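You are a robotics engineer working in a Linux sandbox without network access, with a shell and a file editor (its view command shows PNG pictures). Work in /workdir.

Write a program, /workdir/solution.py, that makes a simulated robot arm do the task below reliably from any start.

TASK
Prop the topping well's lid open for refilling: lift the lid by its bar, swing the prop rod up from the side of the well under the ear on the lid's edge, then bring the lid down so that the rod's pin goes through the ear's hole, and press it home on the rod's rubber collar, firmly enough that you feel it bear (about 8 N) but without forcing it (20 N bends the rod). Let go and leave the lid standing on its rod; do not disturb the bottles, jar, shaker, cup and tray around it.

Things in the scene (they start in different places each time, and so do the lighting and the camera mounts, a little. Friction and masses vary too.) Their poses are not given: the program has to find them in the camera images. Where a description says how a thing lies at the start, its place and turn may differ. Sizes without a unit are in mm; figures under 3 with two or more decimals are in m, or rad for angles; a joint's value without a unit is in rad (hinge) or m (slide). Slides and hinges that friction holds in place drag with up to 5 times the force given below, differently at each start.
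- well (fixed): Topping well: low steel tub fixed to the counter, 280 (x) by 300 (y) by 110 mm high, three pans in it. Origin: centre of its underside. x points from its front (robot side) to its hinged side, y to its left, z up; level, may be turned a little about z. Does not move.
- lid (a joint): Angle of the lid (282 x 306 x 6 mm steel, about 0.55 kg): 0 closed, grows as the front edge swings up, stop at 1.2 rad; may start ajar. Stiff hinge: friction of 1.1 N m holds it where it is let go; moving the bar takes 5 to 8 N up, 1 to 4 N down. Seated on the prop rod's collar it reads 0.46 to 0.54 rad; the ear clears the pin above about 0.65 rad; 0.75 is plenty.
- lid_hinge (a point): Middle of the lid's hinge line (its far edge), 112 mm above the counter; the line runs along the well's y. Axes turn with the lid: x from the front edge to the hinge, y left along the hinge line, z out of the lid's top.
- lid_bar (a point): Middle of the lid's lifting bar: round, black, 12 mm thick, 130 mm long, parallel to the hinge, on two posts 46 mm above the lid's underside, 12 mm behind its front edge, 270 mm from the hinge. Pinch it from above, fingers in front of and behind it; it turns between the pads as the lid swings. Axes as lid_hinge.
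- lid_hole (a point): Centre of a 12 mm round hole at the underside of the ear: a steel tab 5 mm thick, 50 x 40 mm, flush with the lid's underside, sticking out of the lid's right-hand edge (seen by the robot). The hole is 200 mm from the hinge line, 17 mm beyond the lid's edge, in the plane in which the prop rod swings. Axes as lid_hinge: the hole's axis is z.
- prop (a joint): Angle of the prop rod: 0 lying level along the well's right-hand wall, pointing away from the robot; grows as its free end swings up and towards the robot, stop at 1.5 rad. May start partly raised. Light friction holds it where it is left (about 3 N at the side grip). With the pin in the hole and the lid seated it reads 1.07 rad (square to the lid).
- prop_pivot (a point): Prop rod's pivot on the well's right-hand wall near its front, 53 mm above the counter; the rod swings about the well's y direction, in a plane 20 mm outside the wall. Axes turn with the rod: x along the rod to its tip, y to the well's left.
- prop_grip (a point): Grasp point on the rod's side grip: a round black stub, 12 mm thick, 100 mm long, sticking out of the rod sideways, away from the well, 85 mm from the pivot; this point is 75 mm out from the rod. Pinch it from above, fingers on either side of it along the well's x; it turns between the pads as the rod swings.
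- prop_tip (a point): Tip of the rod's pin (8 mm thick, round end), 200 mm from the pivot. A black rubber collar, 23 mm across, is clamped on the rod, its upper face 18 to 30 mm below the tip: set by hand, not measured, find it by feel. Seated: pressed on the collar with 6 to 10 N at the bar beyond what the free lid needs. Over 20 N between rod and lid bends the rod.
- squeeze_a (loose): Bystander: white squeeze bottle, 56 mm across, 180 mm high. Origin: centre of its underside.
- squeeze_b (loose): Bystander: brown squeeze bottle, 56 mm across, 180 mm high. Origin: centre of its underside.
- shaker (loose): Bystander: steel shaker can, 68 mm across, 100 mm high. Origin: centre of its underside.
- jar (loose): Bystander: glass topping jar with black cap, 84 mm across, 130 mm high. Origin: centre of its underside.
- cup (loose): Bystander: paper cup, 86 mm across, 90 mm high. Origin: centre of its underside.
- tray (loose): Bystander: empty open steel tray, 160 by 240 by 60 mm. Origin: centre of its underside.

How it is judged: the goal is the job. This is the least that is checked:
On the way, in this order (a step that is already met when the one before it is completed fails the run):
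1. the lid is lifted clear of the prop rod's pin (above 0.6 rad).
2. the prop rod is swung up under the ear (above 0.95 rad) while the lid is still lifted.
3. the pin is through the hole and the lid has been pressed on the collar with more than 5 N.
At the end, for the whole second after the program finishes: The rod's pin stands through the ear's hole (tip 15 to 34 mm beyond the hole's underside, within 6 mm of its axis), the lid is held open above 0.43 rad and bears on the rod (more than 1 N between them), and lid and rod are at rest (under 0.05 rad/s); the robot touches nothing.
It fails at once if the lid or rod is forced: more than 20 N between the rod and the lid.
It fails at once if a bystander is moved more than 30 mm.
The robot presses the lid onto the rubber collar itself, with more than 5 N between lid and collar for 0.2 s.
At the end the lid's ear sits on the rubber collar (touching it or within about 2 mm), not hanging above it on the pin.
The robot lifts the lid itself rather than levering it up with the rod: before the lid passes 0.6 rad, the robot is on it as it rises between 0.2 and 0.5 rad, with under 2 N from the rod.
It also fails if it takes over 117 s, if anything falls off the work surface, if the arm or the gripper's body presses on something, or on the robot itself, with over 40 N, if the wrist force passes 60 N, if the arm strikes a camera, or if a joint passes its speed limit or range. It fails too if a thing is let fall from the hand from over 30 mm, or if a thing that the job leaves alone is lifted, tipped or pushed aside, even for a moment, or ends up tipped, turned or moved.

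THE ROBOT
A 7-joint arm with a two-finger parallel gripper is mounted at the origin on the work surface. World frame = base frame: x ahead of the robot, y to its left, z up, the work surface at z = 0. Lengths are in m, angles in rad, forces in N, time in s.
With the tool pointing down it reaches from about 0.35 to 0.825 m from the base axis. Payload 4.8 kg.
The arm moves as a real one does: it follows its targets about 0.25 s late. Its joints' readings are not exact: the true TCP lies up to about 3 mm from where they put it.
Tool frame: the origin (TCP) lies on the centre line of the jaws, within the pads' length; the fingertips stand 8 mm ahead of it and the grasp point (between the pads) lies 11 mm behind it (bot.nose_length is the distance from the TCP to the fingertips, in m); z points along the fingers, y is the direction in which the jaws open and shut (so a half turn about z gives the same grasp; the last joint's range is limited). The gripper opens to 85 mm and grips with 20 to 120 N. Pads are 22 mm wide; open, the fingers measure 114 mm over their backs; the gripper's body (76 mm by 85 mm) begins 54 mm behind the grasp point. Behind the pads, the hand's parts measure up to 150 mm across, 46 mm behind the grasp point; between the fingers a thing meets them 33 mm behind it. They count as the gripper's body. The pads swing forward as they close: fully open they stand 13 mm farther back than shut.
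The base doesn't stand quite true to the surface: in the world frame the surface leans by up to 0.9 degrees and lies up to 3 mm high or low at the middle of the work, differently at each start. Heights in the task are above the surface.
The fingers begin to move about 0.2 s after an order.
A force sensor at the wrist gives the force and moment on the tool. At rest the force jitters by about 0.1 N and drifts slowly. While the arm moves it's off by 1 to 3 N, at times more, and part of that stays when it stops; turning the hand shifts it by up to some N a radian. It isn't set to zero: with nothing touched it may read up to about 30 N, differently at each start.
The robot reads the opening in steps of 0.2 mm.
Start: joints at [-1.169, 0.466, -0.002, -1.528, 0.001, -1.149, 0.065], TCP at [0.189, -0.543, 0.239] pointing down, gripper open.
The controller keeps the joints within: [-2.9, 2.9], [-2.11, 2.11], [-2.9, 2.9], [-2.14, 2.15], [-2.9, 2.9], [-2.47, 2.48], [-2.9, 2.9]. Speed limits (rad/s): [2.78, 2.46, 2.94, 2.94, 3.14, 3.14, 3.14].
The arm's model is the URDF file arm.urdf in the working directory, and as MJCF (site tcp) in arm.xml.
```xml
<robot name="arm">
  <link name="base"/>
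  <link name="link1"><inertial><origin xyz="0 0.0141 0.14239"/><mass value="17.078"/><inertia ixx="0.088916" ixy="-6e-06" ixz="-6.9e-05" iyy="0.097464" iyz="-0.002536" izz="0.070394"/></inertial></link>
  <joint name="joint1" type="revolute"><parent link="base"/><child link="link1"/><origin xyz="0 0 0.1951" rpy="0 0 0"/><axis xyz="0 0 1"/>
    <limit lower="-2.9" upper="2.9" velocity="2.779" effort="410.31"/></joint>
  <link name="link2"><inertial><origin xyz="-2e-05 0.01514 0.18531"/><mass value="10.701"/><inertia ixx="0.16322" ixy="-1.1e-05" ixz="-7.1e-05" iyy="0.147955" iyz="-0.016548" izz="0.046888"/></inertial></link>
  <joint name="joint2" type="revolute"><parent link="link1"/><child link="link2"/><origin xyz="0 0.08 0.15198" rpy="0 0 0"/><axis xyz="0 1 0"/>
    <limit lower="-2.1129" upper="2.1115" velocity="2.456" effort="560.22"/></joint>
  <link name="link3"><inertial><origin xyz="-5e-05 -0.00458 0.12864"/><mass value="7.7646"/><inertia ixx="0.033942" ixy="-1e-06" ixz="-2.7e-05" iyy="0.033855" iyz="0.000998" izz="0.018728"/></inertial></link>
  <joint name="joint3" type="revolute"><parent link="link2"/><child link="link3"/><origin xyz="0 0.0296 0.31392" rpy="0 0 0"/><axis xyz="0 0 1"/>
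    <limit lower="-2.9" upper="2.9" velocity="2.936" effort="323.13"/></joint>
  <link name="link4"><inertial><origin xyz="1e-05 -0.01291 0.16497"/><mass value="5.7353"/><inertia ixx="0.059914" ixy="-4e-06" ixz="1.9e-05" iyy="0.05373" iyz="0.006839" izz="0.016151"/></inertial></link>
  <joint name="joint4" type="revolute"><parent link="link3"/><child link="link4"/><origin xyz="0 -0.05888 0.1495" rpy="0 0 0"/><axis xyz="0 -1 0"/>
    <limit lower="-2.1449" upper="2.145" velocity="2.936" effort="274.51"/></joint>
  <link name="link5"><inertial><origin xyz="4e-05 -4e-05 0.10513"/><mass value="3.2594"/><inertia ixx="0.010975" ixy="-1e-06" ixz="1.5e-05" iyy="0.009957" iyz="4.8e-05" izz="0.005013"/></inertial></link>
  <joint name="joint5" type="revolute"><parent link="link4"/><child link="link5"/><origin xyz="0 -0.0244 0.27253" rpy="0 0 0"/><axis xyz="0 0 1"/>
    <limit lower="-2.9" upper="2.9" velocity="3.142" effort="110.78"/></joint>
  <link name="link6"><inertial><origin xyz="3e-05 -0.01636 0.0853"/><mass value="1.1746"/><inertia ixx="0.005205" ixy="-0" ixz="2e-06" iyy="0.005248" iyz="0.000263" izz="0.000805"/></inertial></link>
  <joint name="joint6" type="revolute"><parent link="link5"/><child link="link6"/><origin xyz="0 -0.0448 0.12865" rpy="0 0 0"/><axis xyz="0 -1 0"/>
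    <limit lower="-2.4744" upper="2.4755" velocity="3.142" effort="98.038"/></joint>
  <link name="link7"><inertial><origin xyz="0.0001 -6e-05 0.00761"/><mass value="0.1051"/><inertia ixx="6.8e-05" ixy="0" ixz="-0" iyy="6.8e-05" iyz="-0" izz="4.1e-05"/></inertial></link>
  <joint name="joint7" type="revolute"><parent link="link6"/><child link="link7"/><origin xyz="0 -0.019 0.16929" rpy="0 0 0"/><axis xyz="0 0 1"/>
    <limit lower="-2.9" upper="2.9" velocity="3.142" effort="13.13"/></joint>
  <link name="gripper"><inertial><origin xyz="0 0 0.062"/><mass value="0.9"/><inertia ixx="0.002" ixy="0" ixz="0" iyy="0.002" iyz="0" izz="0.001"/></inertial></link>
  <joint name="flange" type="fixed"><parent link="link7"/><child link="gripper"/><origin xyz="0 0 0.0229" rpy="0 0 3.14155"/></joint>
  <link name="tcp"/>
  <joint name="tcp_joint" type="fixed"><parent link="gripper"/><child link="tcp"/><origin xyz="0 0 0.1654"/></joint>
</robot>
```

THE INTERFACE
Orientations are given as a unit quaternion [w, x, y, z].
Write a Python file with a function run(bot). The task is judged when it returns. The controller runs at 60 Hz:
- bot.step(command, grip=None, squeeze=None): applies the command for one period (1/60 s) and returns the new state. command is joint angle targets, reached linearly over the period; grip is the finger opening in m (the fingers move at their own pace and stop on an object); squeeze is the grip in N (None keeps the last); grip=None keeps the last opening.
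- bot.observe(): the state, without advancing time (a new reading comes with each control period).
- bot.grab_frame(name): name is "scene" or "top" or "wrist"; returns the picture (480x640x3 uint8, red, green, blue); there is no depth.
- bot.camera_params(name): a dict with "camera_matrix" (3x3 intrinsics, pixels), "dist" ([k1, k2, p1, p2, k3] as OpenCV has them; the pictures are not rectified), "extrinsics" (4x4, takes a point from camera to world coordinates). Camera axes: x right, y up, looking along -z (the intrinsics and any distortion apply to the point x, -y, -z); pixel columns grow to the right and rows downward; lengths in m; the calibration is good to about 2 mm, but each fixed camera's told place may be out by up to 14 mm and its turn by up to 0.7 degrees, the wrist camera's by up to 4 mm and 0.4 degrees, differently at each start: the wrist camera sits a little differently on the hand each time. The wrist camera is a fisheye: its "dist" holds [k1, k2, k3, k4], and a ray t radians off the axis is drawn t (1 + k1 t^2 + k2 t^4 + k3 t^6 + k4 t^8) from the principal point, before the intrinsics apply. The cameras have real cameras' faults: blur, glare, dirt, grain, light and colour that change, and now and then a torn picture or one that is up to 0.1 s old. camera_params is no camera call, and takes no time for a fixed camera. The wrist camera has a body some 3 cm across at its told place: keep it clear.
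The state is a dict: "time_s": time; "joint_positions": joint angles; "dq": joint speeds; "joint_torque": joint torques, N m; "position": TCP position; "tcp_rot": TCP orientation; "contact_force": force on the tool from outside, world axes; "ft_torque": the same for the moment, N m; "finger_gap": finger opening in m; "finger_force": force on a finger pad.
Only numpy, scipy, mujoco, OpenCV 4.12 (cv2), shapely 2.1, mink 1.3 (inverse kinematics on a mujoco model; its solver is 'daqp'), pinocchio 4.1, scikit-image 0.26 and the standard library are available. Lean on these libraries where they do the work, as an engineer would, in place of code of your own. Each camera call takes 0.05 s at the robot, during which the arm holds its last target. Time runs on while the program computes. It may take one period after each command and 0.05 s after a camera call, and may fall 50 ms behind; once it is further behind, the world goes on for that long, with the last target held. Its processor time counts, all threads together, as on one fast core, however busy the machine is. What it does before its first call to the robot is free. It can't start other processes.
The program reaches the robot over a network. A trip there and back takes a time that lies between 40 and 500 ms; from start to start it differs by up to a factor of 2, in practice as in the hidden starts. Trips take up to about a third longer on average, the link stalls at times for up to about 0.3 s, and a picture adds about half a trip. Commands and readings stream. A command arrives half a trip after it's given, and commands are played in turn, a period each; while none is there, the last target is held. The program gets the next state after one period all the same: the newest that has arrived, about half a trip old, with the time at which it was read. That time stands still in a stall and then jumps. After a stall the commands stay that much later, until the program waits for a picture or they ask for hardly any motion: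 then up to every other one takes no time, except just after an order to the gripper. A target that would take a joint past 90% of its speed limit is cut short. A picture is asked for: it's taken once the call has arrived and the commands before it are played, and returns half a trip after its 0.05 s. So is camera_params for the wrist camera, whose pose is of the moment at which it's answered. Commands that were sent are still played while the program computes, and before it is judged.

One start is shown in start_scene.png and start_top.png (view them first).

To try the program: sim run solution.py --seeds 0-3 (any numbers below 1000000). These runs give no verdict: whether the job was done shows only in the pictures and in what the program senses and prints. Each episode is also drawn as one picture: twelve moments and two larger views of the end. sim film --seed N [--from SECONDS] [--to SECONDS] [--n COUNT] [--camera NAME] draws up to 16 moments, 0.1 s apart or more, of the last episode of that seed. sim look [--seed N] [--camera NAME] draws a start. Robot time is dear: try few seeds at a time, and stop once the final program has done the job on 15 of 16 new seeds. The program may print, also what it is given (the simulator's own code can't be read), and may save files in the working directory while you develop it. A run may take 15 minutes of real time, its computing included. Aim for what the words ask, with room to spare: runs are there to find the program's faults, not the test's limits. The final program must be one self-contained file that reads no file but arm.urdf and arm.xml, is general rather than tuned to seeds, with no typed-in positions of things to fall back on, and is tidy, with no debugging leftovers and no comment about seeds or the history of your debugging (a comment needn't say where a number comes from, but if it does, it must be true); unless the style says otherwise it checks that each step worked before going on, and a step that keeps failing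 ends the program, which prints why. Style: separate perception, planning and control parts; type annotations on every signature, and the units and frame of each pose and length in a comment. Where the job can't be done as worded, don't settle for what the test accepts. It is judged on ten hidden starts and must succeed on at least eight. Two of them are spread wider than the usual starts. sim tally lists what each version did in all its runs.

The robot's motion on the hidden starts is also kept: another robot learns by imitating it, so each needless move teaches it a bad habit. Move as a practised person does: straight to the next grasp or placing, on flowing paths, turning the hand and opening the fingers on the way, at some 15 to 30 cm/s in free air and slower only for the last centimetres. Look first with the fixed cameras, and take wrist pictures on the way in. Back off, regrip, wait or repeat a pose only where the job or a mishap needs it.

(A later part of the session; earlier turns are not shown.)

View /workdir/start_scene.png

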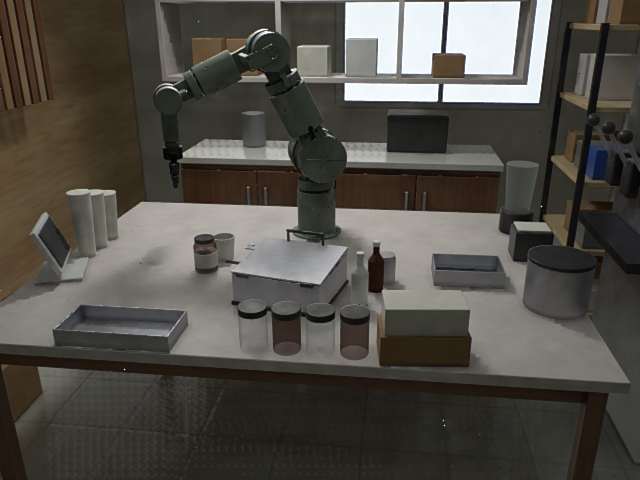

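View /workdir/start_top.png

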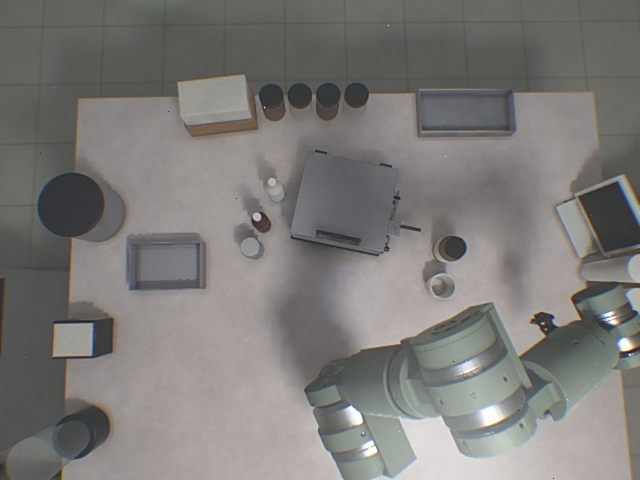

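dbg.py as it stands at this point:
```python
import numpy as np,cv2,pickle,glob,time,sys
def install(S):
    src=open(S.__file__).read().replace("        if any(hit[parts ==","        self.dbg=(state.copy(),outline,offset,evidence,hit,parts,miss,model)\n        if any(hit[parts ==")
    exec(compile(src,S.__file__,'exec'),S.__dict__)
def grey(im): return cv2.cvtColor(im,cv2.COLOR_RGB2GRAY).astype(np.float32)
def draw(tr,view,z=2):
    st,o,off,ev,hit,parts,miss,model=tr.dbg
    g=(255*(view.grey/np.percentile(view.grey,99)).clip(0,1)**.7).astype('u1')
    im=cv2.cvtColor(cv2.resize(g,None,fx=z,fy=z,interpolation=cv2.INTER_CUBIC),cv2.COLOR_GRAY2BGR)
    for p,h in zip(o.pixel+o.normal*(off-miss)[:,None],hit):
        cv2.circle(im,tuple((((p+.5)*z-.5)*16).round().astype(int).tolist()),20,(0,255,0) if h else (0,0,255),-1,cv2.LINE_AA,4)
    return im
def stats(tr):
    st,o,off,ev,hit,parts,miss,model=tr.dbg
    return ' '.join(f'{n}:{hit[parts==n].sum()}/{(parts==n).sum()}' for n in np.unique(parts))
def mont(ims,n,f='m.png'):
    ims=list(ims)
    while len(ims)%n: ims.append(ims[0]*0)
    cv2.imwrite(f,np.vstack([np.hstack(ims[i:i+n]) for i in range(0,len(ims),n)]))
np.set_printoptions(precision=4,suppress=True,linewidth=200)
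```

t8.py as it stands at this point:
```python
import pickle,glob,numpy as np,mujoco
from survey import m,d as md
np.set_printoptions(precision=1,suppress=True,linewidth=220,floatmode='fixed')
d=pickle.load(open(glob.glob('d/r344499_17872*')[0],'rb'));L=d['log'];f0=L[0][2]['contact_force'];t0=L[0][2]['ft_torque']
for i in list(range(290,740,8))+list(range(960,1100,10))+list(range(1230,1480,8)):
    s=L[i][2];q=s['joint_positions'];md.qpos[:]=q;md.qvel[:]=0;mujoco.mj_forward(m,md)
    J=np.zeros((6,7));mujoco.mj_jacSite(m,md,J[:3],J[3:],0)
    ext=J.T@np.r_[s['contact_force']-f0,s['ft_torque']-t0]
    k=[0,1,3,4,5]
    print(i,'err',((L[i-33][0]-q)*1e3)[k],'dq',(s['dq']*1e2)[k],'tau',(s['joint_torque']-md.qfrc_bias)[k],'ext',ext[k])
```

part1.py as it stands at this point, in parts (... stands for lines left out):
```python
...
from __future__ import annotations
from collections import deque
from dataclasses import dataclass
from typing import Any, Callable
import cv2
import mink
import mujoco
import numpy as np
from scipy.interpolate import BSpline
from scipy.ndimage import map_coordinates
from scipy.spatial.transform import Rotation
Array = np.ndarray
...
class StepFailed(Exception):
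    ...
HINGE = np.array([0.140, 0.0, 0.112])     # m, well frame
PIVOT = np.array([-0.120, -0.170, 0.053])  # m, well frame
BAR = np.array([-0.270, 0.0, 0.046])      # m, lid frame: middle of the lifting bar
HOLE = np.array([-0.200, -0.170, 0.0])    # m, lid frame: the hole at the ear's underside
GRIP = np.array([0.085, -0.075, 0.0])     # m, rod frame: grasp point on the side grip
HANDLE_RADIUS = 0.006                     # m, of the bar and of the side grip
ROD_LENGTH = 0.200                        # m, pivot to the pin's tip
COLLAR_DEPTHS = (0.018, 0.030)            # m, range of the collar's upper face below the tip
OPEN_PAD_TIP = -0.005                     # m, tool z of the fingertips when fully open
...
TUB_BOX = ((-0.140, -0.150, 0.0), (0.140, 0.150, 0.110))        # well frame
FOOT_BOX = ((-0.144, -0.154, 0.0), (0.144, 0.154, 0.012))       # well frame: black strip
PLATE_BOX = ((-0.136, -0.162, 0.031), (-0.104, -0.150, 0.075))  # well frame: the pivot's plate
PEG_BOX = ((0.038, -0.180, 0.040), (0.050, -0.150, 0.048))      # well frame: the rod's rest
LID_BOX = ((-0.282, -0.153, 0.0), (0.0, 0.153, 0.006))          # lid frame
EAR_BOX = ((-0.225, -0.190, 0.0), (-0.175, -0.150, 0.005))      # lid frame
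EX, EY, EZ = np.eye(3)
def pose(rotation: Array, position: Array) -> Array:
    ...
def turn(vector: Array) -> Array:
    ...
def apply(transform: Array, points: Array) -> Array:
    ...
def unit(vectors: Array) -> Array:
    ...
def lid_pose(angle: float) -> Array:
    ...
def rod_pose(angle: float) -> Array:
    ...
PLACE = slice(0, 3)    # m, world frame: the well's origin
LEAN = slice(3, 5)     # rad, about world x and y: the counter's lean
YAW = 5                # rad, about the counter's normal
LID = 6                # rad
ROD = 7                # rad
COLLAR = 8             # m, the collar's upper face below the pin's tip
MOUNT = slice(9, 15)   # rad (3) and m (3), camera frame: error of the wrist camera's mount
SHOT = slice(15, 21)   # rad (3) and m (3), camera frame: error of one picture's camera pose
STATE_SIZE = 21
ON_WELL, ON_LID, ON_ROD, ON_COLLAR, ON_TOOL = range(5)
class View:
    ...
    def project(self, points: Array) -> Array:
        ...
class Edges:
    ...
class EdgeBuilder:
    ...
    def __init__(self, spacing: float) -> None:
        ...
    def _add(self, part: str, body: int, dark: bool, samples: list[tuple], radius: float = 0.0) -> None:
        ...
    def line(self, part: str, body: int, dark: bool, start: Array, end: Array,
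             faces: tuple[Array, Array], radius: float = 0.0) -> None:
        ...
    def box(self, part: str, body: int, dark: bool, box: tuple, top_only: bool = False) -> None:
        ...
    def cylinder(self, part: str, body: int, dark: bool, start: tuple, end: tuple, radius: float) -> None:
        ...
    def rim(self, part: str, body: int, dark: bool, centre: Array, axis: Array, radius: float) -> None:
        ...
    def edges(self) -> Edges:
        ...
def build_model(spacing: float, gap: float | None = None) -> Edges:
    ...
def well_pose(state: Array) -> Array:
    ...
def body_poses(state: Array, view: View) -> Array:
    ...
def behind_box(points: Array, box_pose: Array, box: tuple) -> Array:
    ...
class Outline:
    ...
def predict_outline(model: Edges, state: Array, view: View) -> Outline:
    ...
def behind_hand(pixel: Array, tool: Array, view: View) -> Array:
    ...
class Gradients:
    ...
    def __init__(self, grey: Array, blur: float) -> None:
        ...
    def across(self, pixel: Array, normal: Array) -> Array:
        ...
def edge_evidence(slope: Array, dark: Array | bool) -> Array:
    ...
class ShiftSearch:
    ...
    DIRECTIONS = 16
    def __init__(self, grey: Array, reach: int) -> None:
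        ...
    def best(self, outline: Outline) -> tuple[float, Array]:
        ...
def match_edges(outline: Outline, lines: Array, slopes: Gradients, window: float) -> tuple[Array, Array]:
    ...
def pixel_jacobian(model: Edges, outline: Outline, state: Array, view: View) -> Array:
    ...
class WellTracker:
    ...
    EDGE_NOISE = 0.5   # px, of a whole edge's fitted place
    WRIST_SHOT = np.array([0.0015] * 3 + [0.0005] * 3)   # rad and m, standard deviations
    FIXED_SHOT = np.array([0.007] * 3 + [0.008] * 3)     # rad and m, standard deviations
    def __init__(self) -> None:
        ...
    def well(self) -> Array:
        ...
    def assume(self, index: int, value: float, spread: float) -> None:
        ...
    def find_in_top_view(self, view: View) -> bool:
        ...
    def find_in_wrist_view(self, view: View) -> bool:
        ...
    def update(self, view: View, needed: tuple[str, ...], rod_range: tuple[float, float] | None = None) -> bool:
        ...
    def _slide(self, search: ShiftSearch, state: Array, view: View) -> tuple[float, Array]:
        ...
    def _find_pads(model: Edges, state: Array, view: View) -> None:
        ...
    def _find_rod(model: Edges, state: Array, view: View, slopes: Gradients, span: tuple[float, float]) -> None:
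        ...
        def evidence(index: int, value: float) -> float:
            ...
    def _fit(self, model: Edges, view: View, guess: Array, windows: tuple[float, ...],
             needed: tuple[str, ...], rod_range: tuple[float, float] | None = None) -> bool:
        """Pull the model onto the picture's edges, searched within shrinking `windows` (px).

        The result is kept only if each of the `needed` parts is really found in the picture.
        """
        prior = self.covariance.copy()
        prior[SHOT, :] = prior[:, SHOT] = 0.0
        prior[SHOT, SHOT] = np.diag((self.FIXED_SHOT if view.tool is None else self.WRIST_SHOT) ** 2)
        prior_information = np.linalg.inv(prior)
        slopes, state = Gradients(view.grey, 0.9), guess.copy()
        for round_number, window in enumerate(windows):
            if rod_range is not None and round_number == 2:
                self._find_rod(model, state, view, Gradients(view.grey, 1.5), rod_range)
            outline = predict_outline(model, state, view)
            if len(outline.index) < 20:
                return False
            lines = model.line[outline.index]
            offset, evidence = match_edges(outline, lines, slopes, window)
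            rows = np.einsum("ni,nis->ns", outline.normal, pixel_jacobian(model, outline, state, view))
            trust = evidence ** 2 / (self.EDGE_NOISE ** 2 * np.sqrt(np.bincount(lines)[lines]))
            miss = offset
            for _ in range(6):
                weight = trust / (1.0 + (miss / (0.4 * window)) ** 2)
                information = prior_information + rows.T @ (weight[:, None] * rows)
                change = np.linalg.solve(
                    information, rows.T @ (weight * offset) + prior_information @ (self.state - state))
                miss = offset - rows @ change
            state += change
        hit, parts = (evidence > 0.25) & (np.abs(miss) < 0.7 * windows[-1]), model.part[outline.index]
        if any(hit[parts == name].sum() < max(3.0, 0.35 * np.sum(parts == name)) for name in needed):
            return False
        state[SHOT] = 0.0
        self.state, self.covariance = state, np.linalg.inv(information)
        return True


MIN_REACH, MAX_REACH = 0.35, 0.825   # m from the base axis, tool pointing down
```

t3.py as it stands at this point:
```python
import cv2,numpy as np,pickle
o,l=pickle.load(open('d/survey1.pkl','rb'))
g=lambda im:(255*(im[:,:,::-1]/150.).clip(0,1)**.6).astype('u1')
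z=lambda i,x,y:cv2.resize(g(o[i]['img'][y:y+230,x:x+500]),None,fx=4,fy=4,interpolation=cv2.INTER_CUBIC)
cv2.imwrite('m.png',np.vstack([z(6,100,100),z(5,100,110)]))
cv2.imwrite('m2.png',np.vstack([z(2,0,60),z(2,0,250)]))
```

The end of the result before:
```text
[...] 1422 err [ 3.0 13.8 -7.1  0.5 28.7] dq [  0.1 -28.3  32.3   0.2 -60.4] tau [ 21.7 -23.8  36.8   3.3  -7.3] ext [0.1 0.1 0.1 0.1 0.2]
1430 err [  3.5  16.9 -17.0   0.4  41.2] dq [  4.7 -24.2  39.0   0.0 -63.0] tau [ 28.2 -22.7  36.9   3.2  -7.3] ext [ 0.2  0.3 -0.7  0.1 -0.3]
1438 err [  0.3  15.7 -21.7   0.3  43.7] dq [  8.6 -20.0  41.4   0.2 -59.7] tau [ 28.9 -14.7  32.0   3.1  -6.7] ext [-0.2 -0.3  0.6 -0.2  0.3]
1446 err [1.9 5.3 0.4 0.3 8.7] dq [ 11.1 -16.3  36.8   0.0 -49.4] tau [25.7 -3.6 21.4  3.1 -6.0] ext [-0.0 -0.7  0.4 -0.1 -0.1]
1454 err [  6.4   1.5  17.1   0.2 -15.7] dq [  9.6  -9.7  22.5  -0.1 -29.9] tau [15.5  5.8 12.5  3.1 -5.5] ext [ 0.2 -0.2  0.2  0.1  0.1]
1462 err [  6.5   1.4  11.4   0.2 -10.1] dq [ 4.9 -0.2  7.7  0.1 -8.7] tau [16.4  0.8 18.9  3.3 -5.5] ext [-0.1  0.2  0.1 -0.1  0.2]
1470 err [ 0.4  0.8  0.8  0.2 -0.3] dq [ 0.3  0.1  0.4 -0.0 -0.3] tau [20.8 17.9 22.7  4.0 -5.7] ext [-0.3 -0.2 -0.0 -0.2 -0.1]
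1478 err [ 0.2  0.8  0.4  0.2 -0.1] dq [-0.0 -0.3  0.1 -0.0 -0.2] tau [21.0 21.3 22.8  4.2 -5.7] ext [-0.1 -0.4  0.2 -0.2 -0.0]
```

```bash
cd /workdir; cat > rp.py <<'E'
from dbg import *
import os
import part1 as S; install(S)
from scipy.spatial.transform import Rotation as R
def tool(s): return S.pose(R.from_quat(s['tcp_rot'],scalar_first=True).as_matrix(),s['position'])
def views(d):
    out=[];M=np.linalg.inv(tool(d['par']['wrist_s']))@d['par']['wrist']['extrinsics']
    for n,im,s,k in d['pics']:
        p=d['par'][n]
        out.append(S.View(grey(im),p['camera_matrix'],p['dist'],p['extrinsics']) if n=='top' else S.View(grey(im),p['camera_matrix'],p['dist'],tool(s)@M,tool(s),s['finger_gap']))
    return out
if __name__=='__main__':
    d=pickle.load(open(glob.glob('d/r344499_17872*')[0],'rb'));V=views(d);tr=S.WellTracker();ims=[]
    def rep(ok,v): print(ok,tr.dbg[0],stats(tr));print('   sd',np.sqrt(np.diag(tr.covariance))[:15]);ims.append(draw(tr,v))
    tr.find_in_top_view(V[0]);rep(tr.find_in_wrist_view(V[1]),V[1]);tr.assume(6,.72,.015);rep(tr.update(V[2],()),V[2]);tr.assume(7,1.04,.02);rep(tr.update(V[3],()),V[3]);rep(tr.update(V[4],()),V[4]);mont(ims,2)
E
python rp.py
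```

View /workdir/m.png

```text
True [ 0.5501  0.1954 -0.0052  0.0002 -0.0007  0.2256  0.0335  0.2313  0.0234  0.0005  0.001   0.001  -0.0026 -0.0021  0.0005  0.0003 -0.0001 -0.0001 -0.      0.0001 -0.0001] bar:36/36 collar:18/20 ear:26/26 foot:0/18 grip:39/39 hinge:8/9 hole:15/20 lid:39/51 pad:19/20 peg:9/16 pin:6/6 plate:6/10 rod:26/28
   sd [0.0015 0.0014 0.0014 0.005  0.0066 0.0034 0.0093 0.0231 0.0007 0.0036 0.0037 0.0026 0.0006 0.0005 0.0004]
True [ 0.5489  0.1965 -0.0057  0.0016  0.0001  0.2243  0.72    0.2185  0.0229  0.0036  0.0024  0.002  -0.0024 -0.0026  0.0005 -0.0003 -0.0007 -0.0001  0.0003 -0.0002 -0.0002] foot:7/8 grip:38/45 rod:17/26
   sd [0.0013 0.0011 0.0011 0.0047 0.0057 0.0032 0.015  0.0107 0.0005 0.0032 0.0035 0.0024 0.0006 0.0005 0.0004]
False [ 0.5489  0.1965 -0.0057  0.0016  0.0001  0.2243  0.72    0.2185  0.0229  0.0036  0.0024  0.002  -0.0024 -0.0026  0.0005 -0.0003 -0.0007 -0.0001  0.0003 -0.0002 -0.0002] foot:7/8 grip:38/45 rod:17/26
   sd [0.0013 0.0011 0.0011 0.0047 0.0057 0.0032 0.015  0.02   0.0005 0.0032 0.0035 0.0024 0.0006 0.0005 0.0004]
True [ 0.5487  0.1966 -0.0049  0.0044  0.0035  0.2246  0.7186  1.044   0.0229  0.002   0.0032  0.0018 -0.0023 -0.0023  0.0004 -0.0012  0.0007 -0.0001 -0.0002 -0.0001  0.0001] collar:15/24 ear:9/11 foot:8/27 grip:43/45 lid:9/12 peg:14/20 pin:5/6 plate:2/16 rod:35/48
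   sd [0.0012 0.0011 0.0009 0.0032 0.0044 0.0029 0.0037 0.0044 0.0004 0.003  0.0032 0.0024 0.0005 0.0004 0.0004]
```

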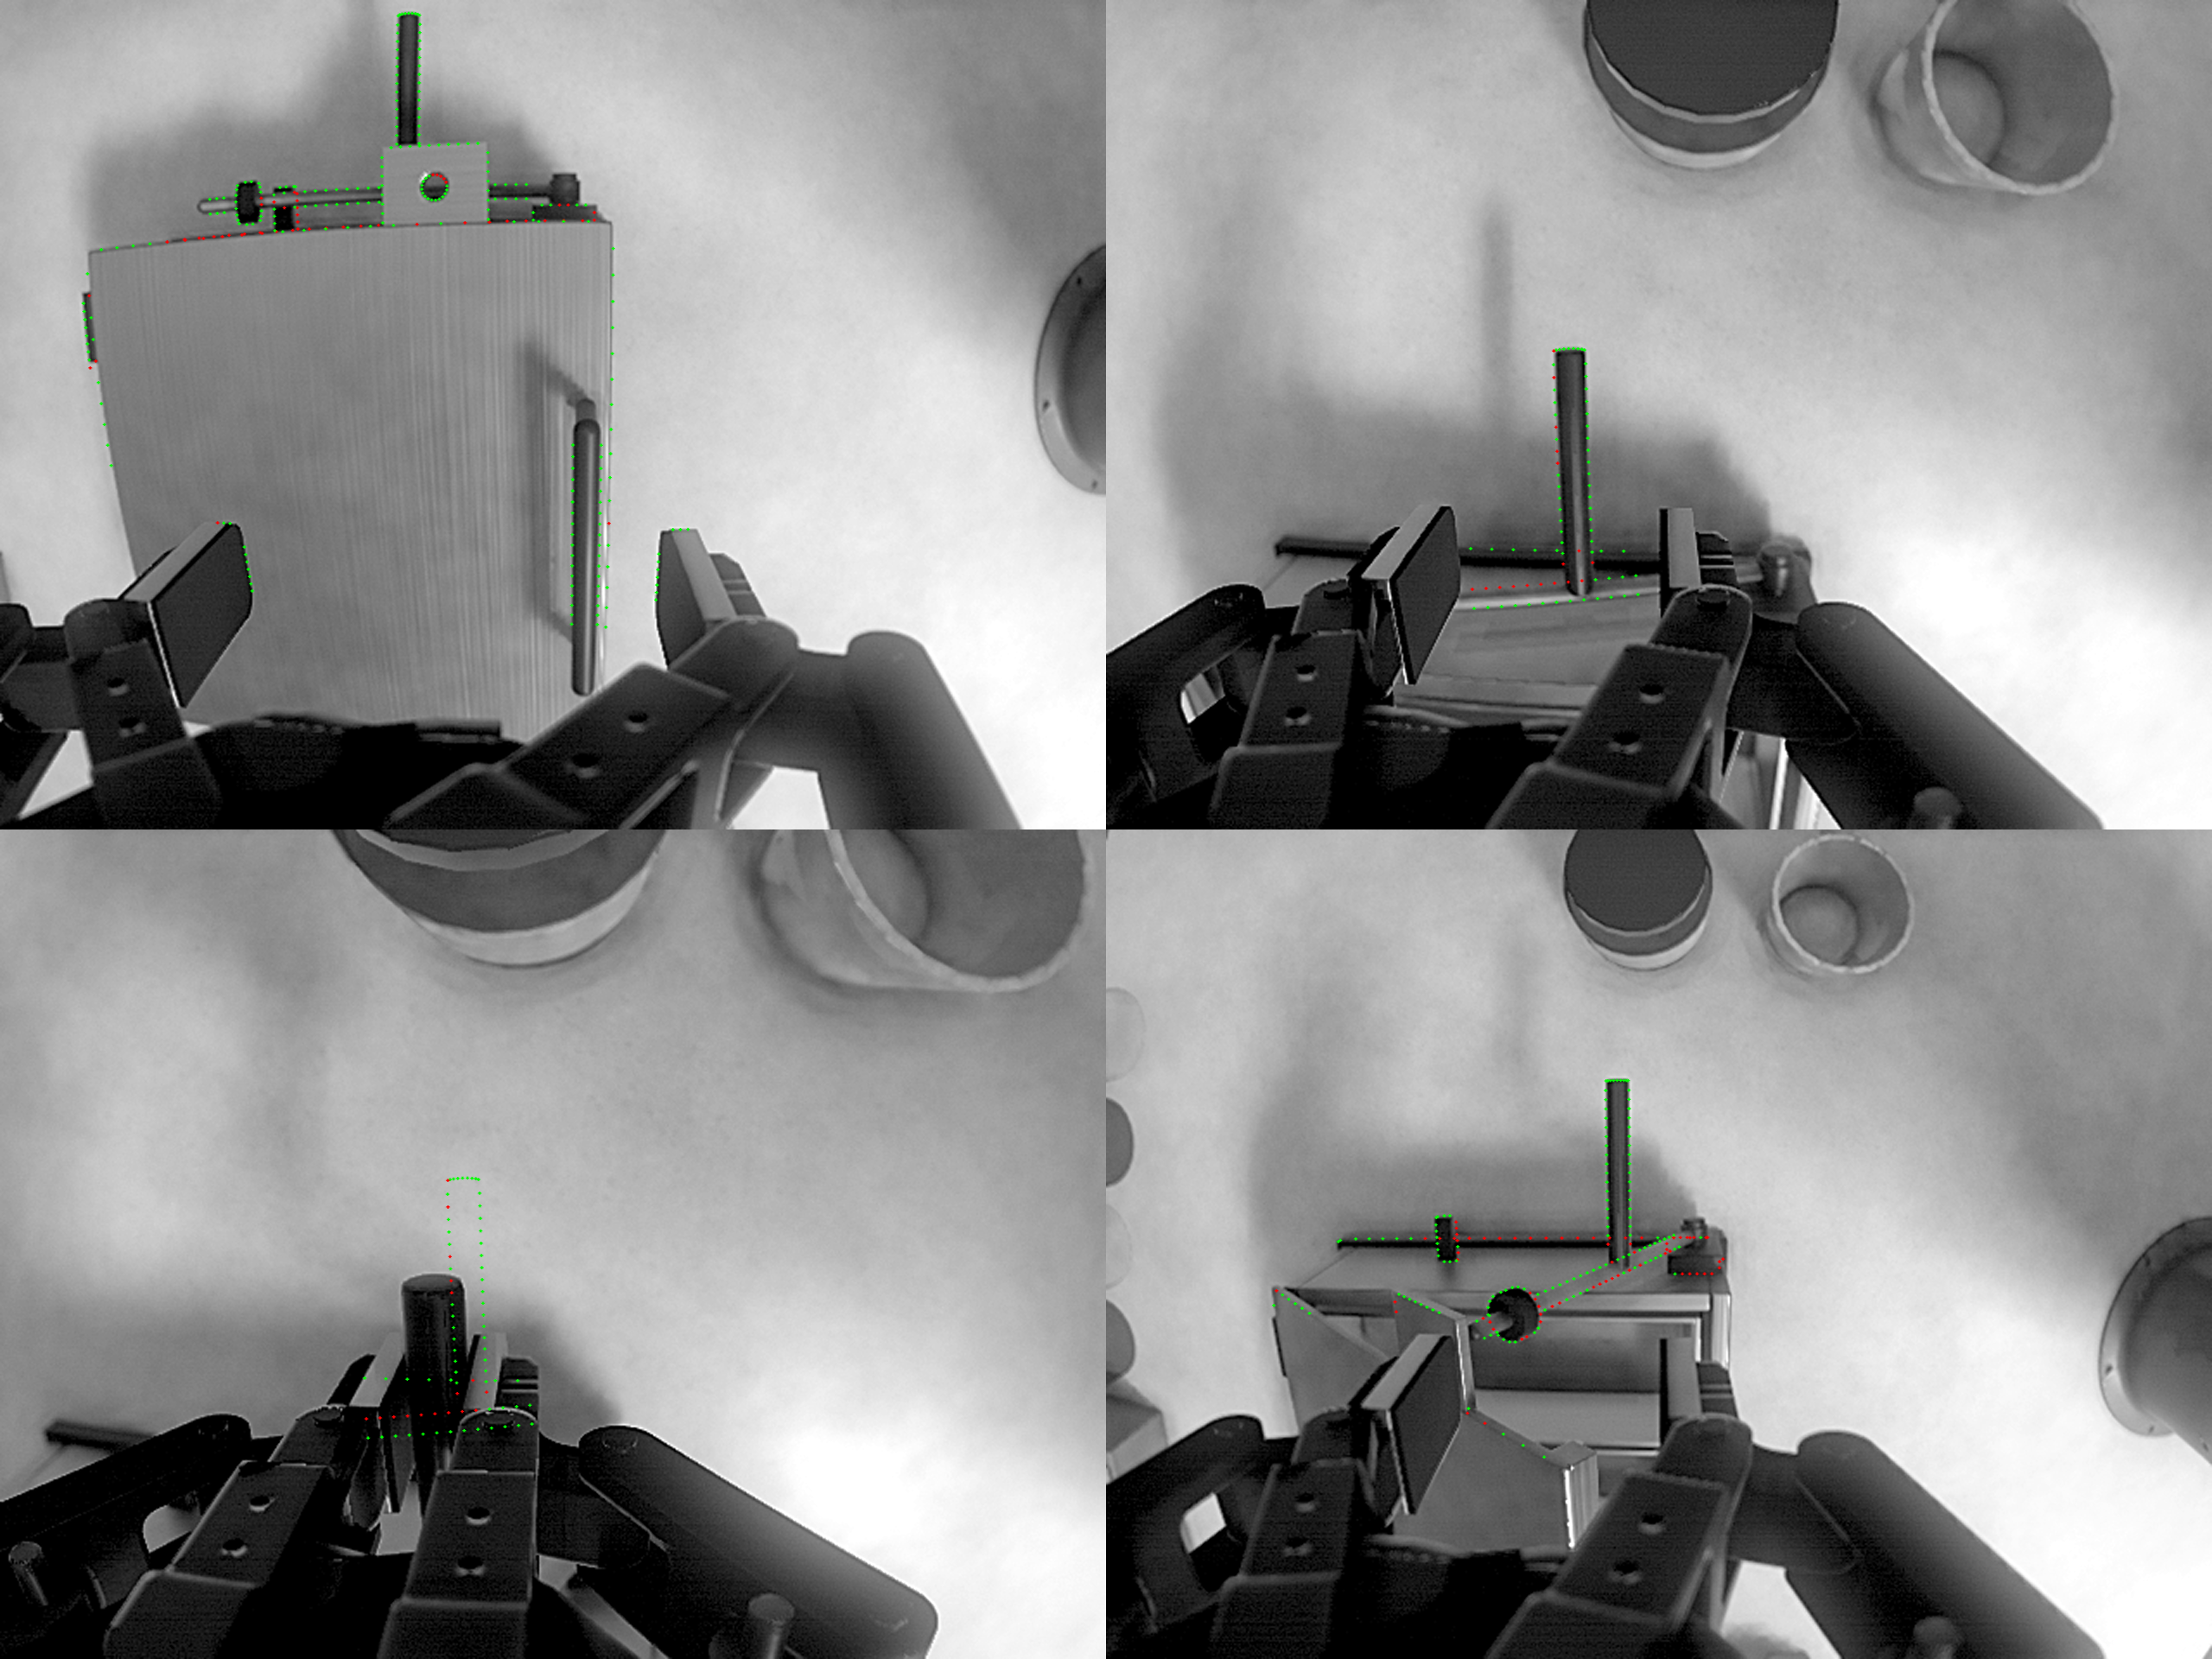

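```bash
cd /workdir; cat > ba.py <<'E'
from rp import *
from part1 import *
G0=dict(footx=.144,footx2=.144,footy=.154,footz=.012,plx0=-.136,plx1=-.104,ply=-.162,plz0=.031,plz1=.075,pgx0=.039,pgx1=.050,pgy=-.179,pgz0=.040,pgz1=.048,
 lidx0=-.282,lidx1=0.,lidy=.153,lidz=.006,earx0=-.225,earx1=-.175,eary=-.190,earz=.005,holer=.006,holex=-.2,holey=-.17,barr=.006,barx=-.27,barz=.046,hx=.002,hz=0.,hr=.006,gripr=.006,gripl=-.1,gripx=.085,rodr=.004,pinr=.004,colr=.0115,colt=.010,padz=-.005,padg=0.,padx=.0105,bossr=.008,pivx=-.12,pivy=-.17,pivz=.053,tip=.2)
def bm(g,gap,spacing=.005):
    g=type('G',(),g);m=S.EdgeBuilder(spacing)
    m.box("foot",0,True,((-g.footx,-g.footy,0),(g.footx2,g.footy,g.footz)));m.box("plate",0,True,((g.plx0,g.ply,g.plz0),(g.plx1,-.15,g.plz1)));m.box("peg",0,True,((g.pgx0,g.pgy,g.pgz0),(g.pgx1,-.15,g.pgz1)))
    m.box("lid",1,False,((g.lidx0,-g.lidy,0),(g.lidx1,g.lidy,g.lidz)),True);m.box("ear",1,False,((g.earx0,g.eary,0),(g.earx1,-.15,g.earz)),True)
    m.rim("hole",1,False,np.array([g.holex,g.holey,g.earz]),EZ,-g.holer);B=np.array([g.barx,0,g.barz]);m.cylinder("bar",1,True,B-.065*EY,B+.065*EY,g.barr)
    for s in(-1,1):m.cylinder("hinge",1,True,(g.hx,s*.083,g.hz),(g.hx,s*.129,g.hz),g.hr)
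    m.cylinder("grip",2,True,(g.gripx,-.008,0),(g.gripx,-.1,0),g.gripr);m.rim("grip",2,True,np.array([g.gripx,g.gripl,0]),-EY,g.gripr)
    m.cylinder("rod",2,False,(.015,0,0),(.158,0,0),g.rodr);m.cylinder("pin",2,False,(.182,0,0),(.198,0,0),g.pinr)
    m.cylinder("boss",2,True,(0,-.007,0),(0,.007,0),g.bossr)
    m.rim("collar",3,True,np.zeros(3),EX,g.colr);m.rim("collar",3,True,-g.colt*EX,-EX,g.colr);m.cylinder("collar",3,True,(-.01,0,0),(0,0,0),g.colr)
    if gap>.08:
        m.spacing=.002
        for s in(-1,1):
            c=np.array([0,s*(gap/2+g.padg),g.padz]);m.line("pad",4,True,c-.007*EX,c+.007*EX,(EZ,-s*EY));o=c+g.padx*EX;m.line("pad",4,True,o+s*.001*EY,o+s*.007*EY,(EZ,EX))
    return m.edges()
def setp(g): S.PIVOT=np.array([g['pivx'],g['pivy'],g['pivz']])
def solve(items,gamma,prior):
    # items: (view,state,episode,lidkey,rodkey)
    keys=list(G0);g=dict(G0);idx={}
    def ix(k): return idx.setdefault(k,len(keys)+len(idx))
    maps=[[ix((e,j)) if j not in(6,7) and j<15 else ix((e,j,l if j==6 else r)) if j<15 else ix(('v',n,j)) for j in range(21)] for n,(v,s,e,l,r) in enumerate(items)]
    N=len(keys)+len(idx);x=np.zeros(N);x[:len(keys)]=list(G0.values());x0=x.copy();sd=np.ones(N)
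    sd[:len(keys)]=[prior.get(k,.002) for k in keys]
    for (v,s,*_),mp in zip(items,maps): x[mp]=s;x0[mp]=np.r_[s[:2],0,0,0,s[5:9],np.zeros(12)];sd[mp]=np.r_[1,1,.003,.008,.008,1,1,1,1,[.004]*3,[.0025]*3,[.001]*3,[.0004]*3]
    sl=[S.Gradients((255*(v.grey/255)**gamma/((np.median(v.grey)/255)**(gamma-1))).astype('f4'),.9) for v,*_ in items]
    for it,w in enumerate([3,3,2.5,2,2,1.5,1.5]):
        g=dict(zip(keys,x));H=np.diag(1/sd**2);b=(x0-x)/sd**2;res=[];cache={}
        for (v,*_),mp,sp in zip(items,maps,sl):
            setp(g);gp=round(v.gap,3) if v.gap>.08 else 0
            if gp not in cache: cache[gp]=(bm(g,v.gap),[bm({**g,k:g[k]+1e-6},v.gap) for k in keys])
            m,ms=cache[gp];st=x[mp];o=S.predict_outline(m,st,v);ln=m.line[o.index];off,ev=S.match_edges(o,ln,sp,w)
            J=np.zeros((len(off),N));J[:,mp]=np.einsum('ni,nis->ns',o.normal,S.pixel_jacobian(m,o,st,v))
            for j,k in enumerate(keys):
                setp({**g,k:g[k]+1e-6});o2=S.predict_outline(ms[j],st,v)
                if len(o2.index)==len(o.index): J[:,j]=np.sum((o2.pixel-o.pixel)*o.normal,1)/1e-6
            W=ev**2/(.25*np.sqrt(np.bincount(ln)[ln]))/(1+(off/(.4*w))**2);H+=J.T@(W[:,None]*J);b+=J.T@(W*off);res.append((m.part[o.index],off,ev))
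        x+=np.linalg.solve(H,b)
    C=np.sqrt(np.diag(np.linalg.inv(H)));p,off,ev=map(np.concatenate,zip(*res))
    print('gamma',gamma,' '.join(f'{n}:{np.median(np.abs(off[(p==n)&(ev>.25)])):.2f}' for n in np.unique(p)))
    print(' '.join(f'{k}={x[j]*1e3:.1f}({C[j]*1e3:.1f})' for j,k in enumerate(keys)))
    return x,maps
PR={k:.0002 for k in 'lidx0 lidy lidz earz holex holey barx barz gripx pivy pivz'.split()}
if __name__=='__main__':
    d=pickle.load(open(glob.glob('d/r344499_17872*')[0],'rb'));V=views(d);o,l=pickle.load(open('d/survey1.pkl','rb'))
    s0=np.r_[0.5501,0.1942,-0.003,0,0.004,0.2249,0.016,0.2329,0.0237,-0.003,0,0.0012,-0.0028,-0.0016,0,np.zeros(6)]
    items=[(S.View(grey(x['img']),x['p']['camera_matrix'],x['p']['dist'],x['p']['extrinsics'],tool(x['s']),x['s']['finger_gap']),s0,0,0,0) for x in o]
    s1=s0.copy();s1[6]=.719;s2=s1.copy();s2[7]=1.044
    items+=[(V[1],s0,0,0,0),(V[2],s1,0,1,0),(V[4],s2,0,1,1)]
    for gm in(1,2.2):
        x,maps=solve(items,gm,PR)
        for mp in maps: print(x[mp][15:]*1e3)
        print(x[maps[0]],x[maps[-1]][6:8])
E
OMP_NUM_THREADS=1 python ba.py
```

```text
gamma 1 bar:0.11 boss:0.39 collar:0.31 ear:0.17 foot:0.33 grip:0.18 hinge:0.14 hole:0.41 lid:0.56 pad:0.09 peg:0.35 pin:0.53 plate:0.34 rod:0.66
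footx=144.9(0.4) footx2=143.9(0.8) footy=153.3(0.4) footz=11.4(1.7) plx0=-136.5(0.4) plx1=-103.1(0.3) ply=-161.9(0.3) plz0=30.0(1.1) plz1=76.2(1.0) pgx0=39.3(0.4) pgx1=50.4(0.4) pgy=-178.4(0.3) pgz0=42.8(0.7) pgz1=48.7(0.7) lidx0=-281.9(0.2) lidx1=-1.3(0.6) lidy=152.7(0.2) lidz=6.1(0.2) earx0=-224.8(0.2) earx1=-175.0(0.2) eary=-190.3(0.2) earz=4.9(0.2) holer=6.6(0.1) holex=-200.1(0.2) holey=-170.2(0.2) barr=5.7(0.1) barx=-270.0(0.2) barz=46.0(0.2) hx=2.2(1.4) hz=-0.3(1.4) hr=5.8(1.4) gripr=5.5(0.1) gripl=-98.6(0.2) gripx=85.1(0.2) rodr=3.7(0.1) pinr=3.4(0.2) colr=11.1(0.1) colt=8.9(0.3) padz=-5.7(1.7) padg=0.4(0.6) padx=9.6(1.1) bossr=8.2(0.2) pivx=-119.8(0.3) pivy=-170.3(0.1) pivz=53.0(0.2) tip=200.0(2.0)
[ 0.1291 -0.4301 -0.102   0.1894  0.1303  0.0254]
[ 0.4919  0.5324  0.0908 -0.0801  0.114   0.4556]
[ 0.2009 -0.1147  0.1359  0.0265  0.1271 -0.0078]
[ 0.4323  0.1862  0.0375 -0.0659  0.1734  0.0729]
[ 0.1016  0.1666  0.1577 -0.1574  0.0137 -0.1325]
[-1.0582 -0.3643  0.1341  0.0925 -0.4801 -0.1716]
[ 0.204   0.5811 -0.032  -0.3522 -0.0019  0.3038]
[-0.6293  0.0441 -0.1352 -0.1983 -0.2552 -0.2943]
[ 0.6461 -1.2693 -0.0863  0.7233  0.2739 -0.3089]
[-0.5905  0.5513  0.2234 -0.2196 -0.0789  0.0142]
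[ 0.5496  0.1939 -0.0007 -0.0049  0.0104  0.2212  0.0149  0.242   0.0246 -0.0019 -0.0019  0.0025 -0.0033 -0.0009 -0.0011  0.0001 -0.0004 -0.0001  0.0002  0.0001  0.    ] [0.7093 1.0485]
gamma 2.2 bar:0.12 boss:0.30 collar:0.29 ear:0.14 foot:0.31 grip:0.16 hinge:0.13 hole:0.35 lid:0.52 pad:0.08 peg:0.33 pin:0.45 plate:0.29 rod:0.66
footx=145.3(0.4) footx2=143.7(0.8) footy=154.0(0.4) footz=11.1(1.6) plx0=-136.7(0.3) plx1=-102.9(0.3) ply=-162.1(0.3) plz0=30.0(1.0) plz1=75.4(0.9) pgx0=38.9(0.5) pgx1=51.0(0.5) pgy=-178.8(0.3) pgz0=42.1(0.8) pgz1=48.0(0.8) lidx0=-281.9(0.2) lidx1=-1.6(0.6) lidy=152.5(0.1) lidz=6.1(0.2) earx0=-224.8(0.2) earx1=-175.0(0.2) eary=-190.2(0.2) earz=4.9(0.2) holer=6.8(0.1) holex=-200.1(0.2) holey=-170.1(0.2) barr=5.9(0.1) barx=-270.0(0.2) barz=46.0(0.2) hx=2.3(1.3) hz=-0.4(1.4) hr=5.8(1.4) gripr=5.6(0.1) gripl=-98.8(0.2) gripx=85.1(0.2) rodr=3.5(0.1) pinr=3.4(0.1) colr=11.2(0.2) colt=9.4(0.3) padz=-5.6(1.7) padg=0.4(0.6) padx=9.8(1.1) bossr=8.4(0.2) pivx=-119.8(0.3) pivy=-170.3(0.1) pivz=53.0(0.2) tip=200.0(2.0)
[ 0.0717 -0.3693 -0.0343  0.1924  0.1261  0.0054]
[ 0.6952  0.5579  0.1094 -0.0609  0.1661  0.4741]
[ 0.0579 -0.3988  0.3179 -0.0413  0.071  -0.0066]
[ 0.5126  0.1675 -0.1188 -0.0599  0.2055  0.1054]
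[ 0.0745  0.2957  0.3488 -0.1383  0.0069 -0.1077]
[-1.342  -0.1587  0.0488  0.0951 -0.5273 -0.1732]
[ 0.3816  0.5392 -0.1215 -0.3625  0.0143  0.2982]
[-0.5315  0.0104 -0.1619 -0.1767 -0.2526 -0.2867]
[ 0.5493 -1.2423 -0.1023  0.7064  0.2418 -0.3218]
[-0.4497  0.4866  0.2215 -0.2096 -0.0528 -0.0279]
[ 0.5499  0.194  -0.0005 -0.005   0.0094  0.2204  0.0137  0.2398  0.0244 -0.0003 -0.0021  0.0025 -0.0033 -0.0013 -0.0011  0.0001 -0.0004 -0.      0.0002  0.0001  0.    ] [0.7078 1.0466]
```

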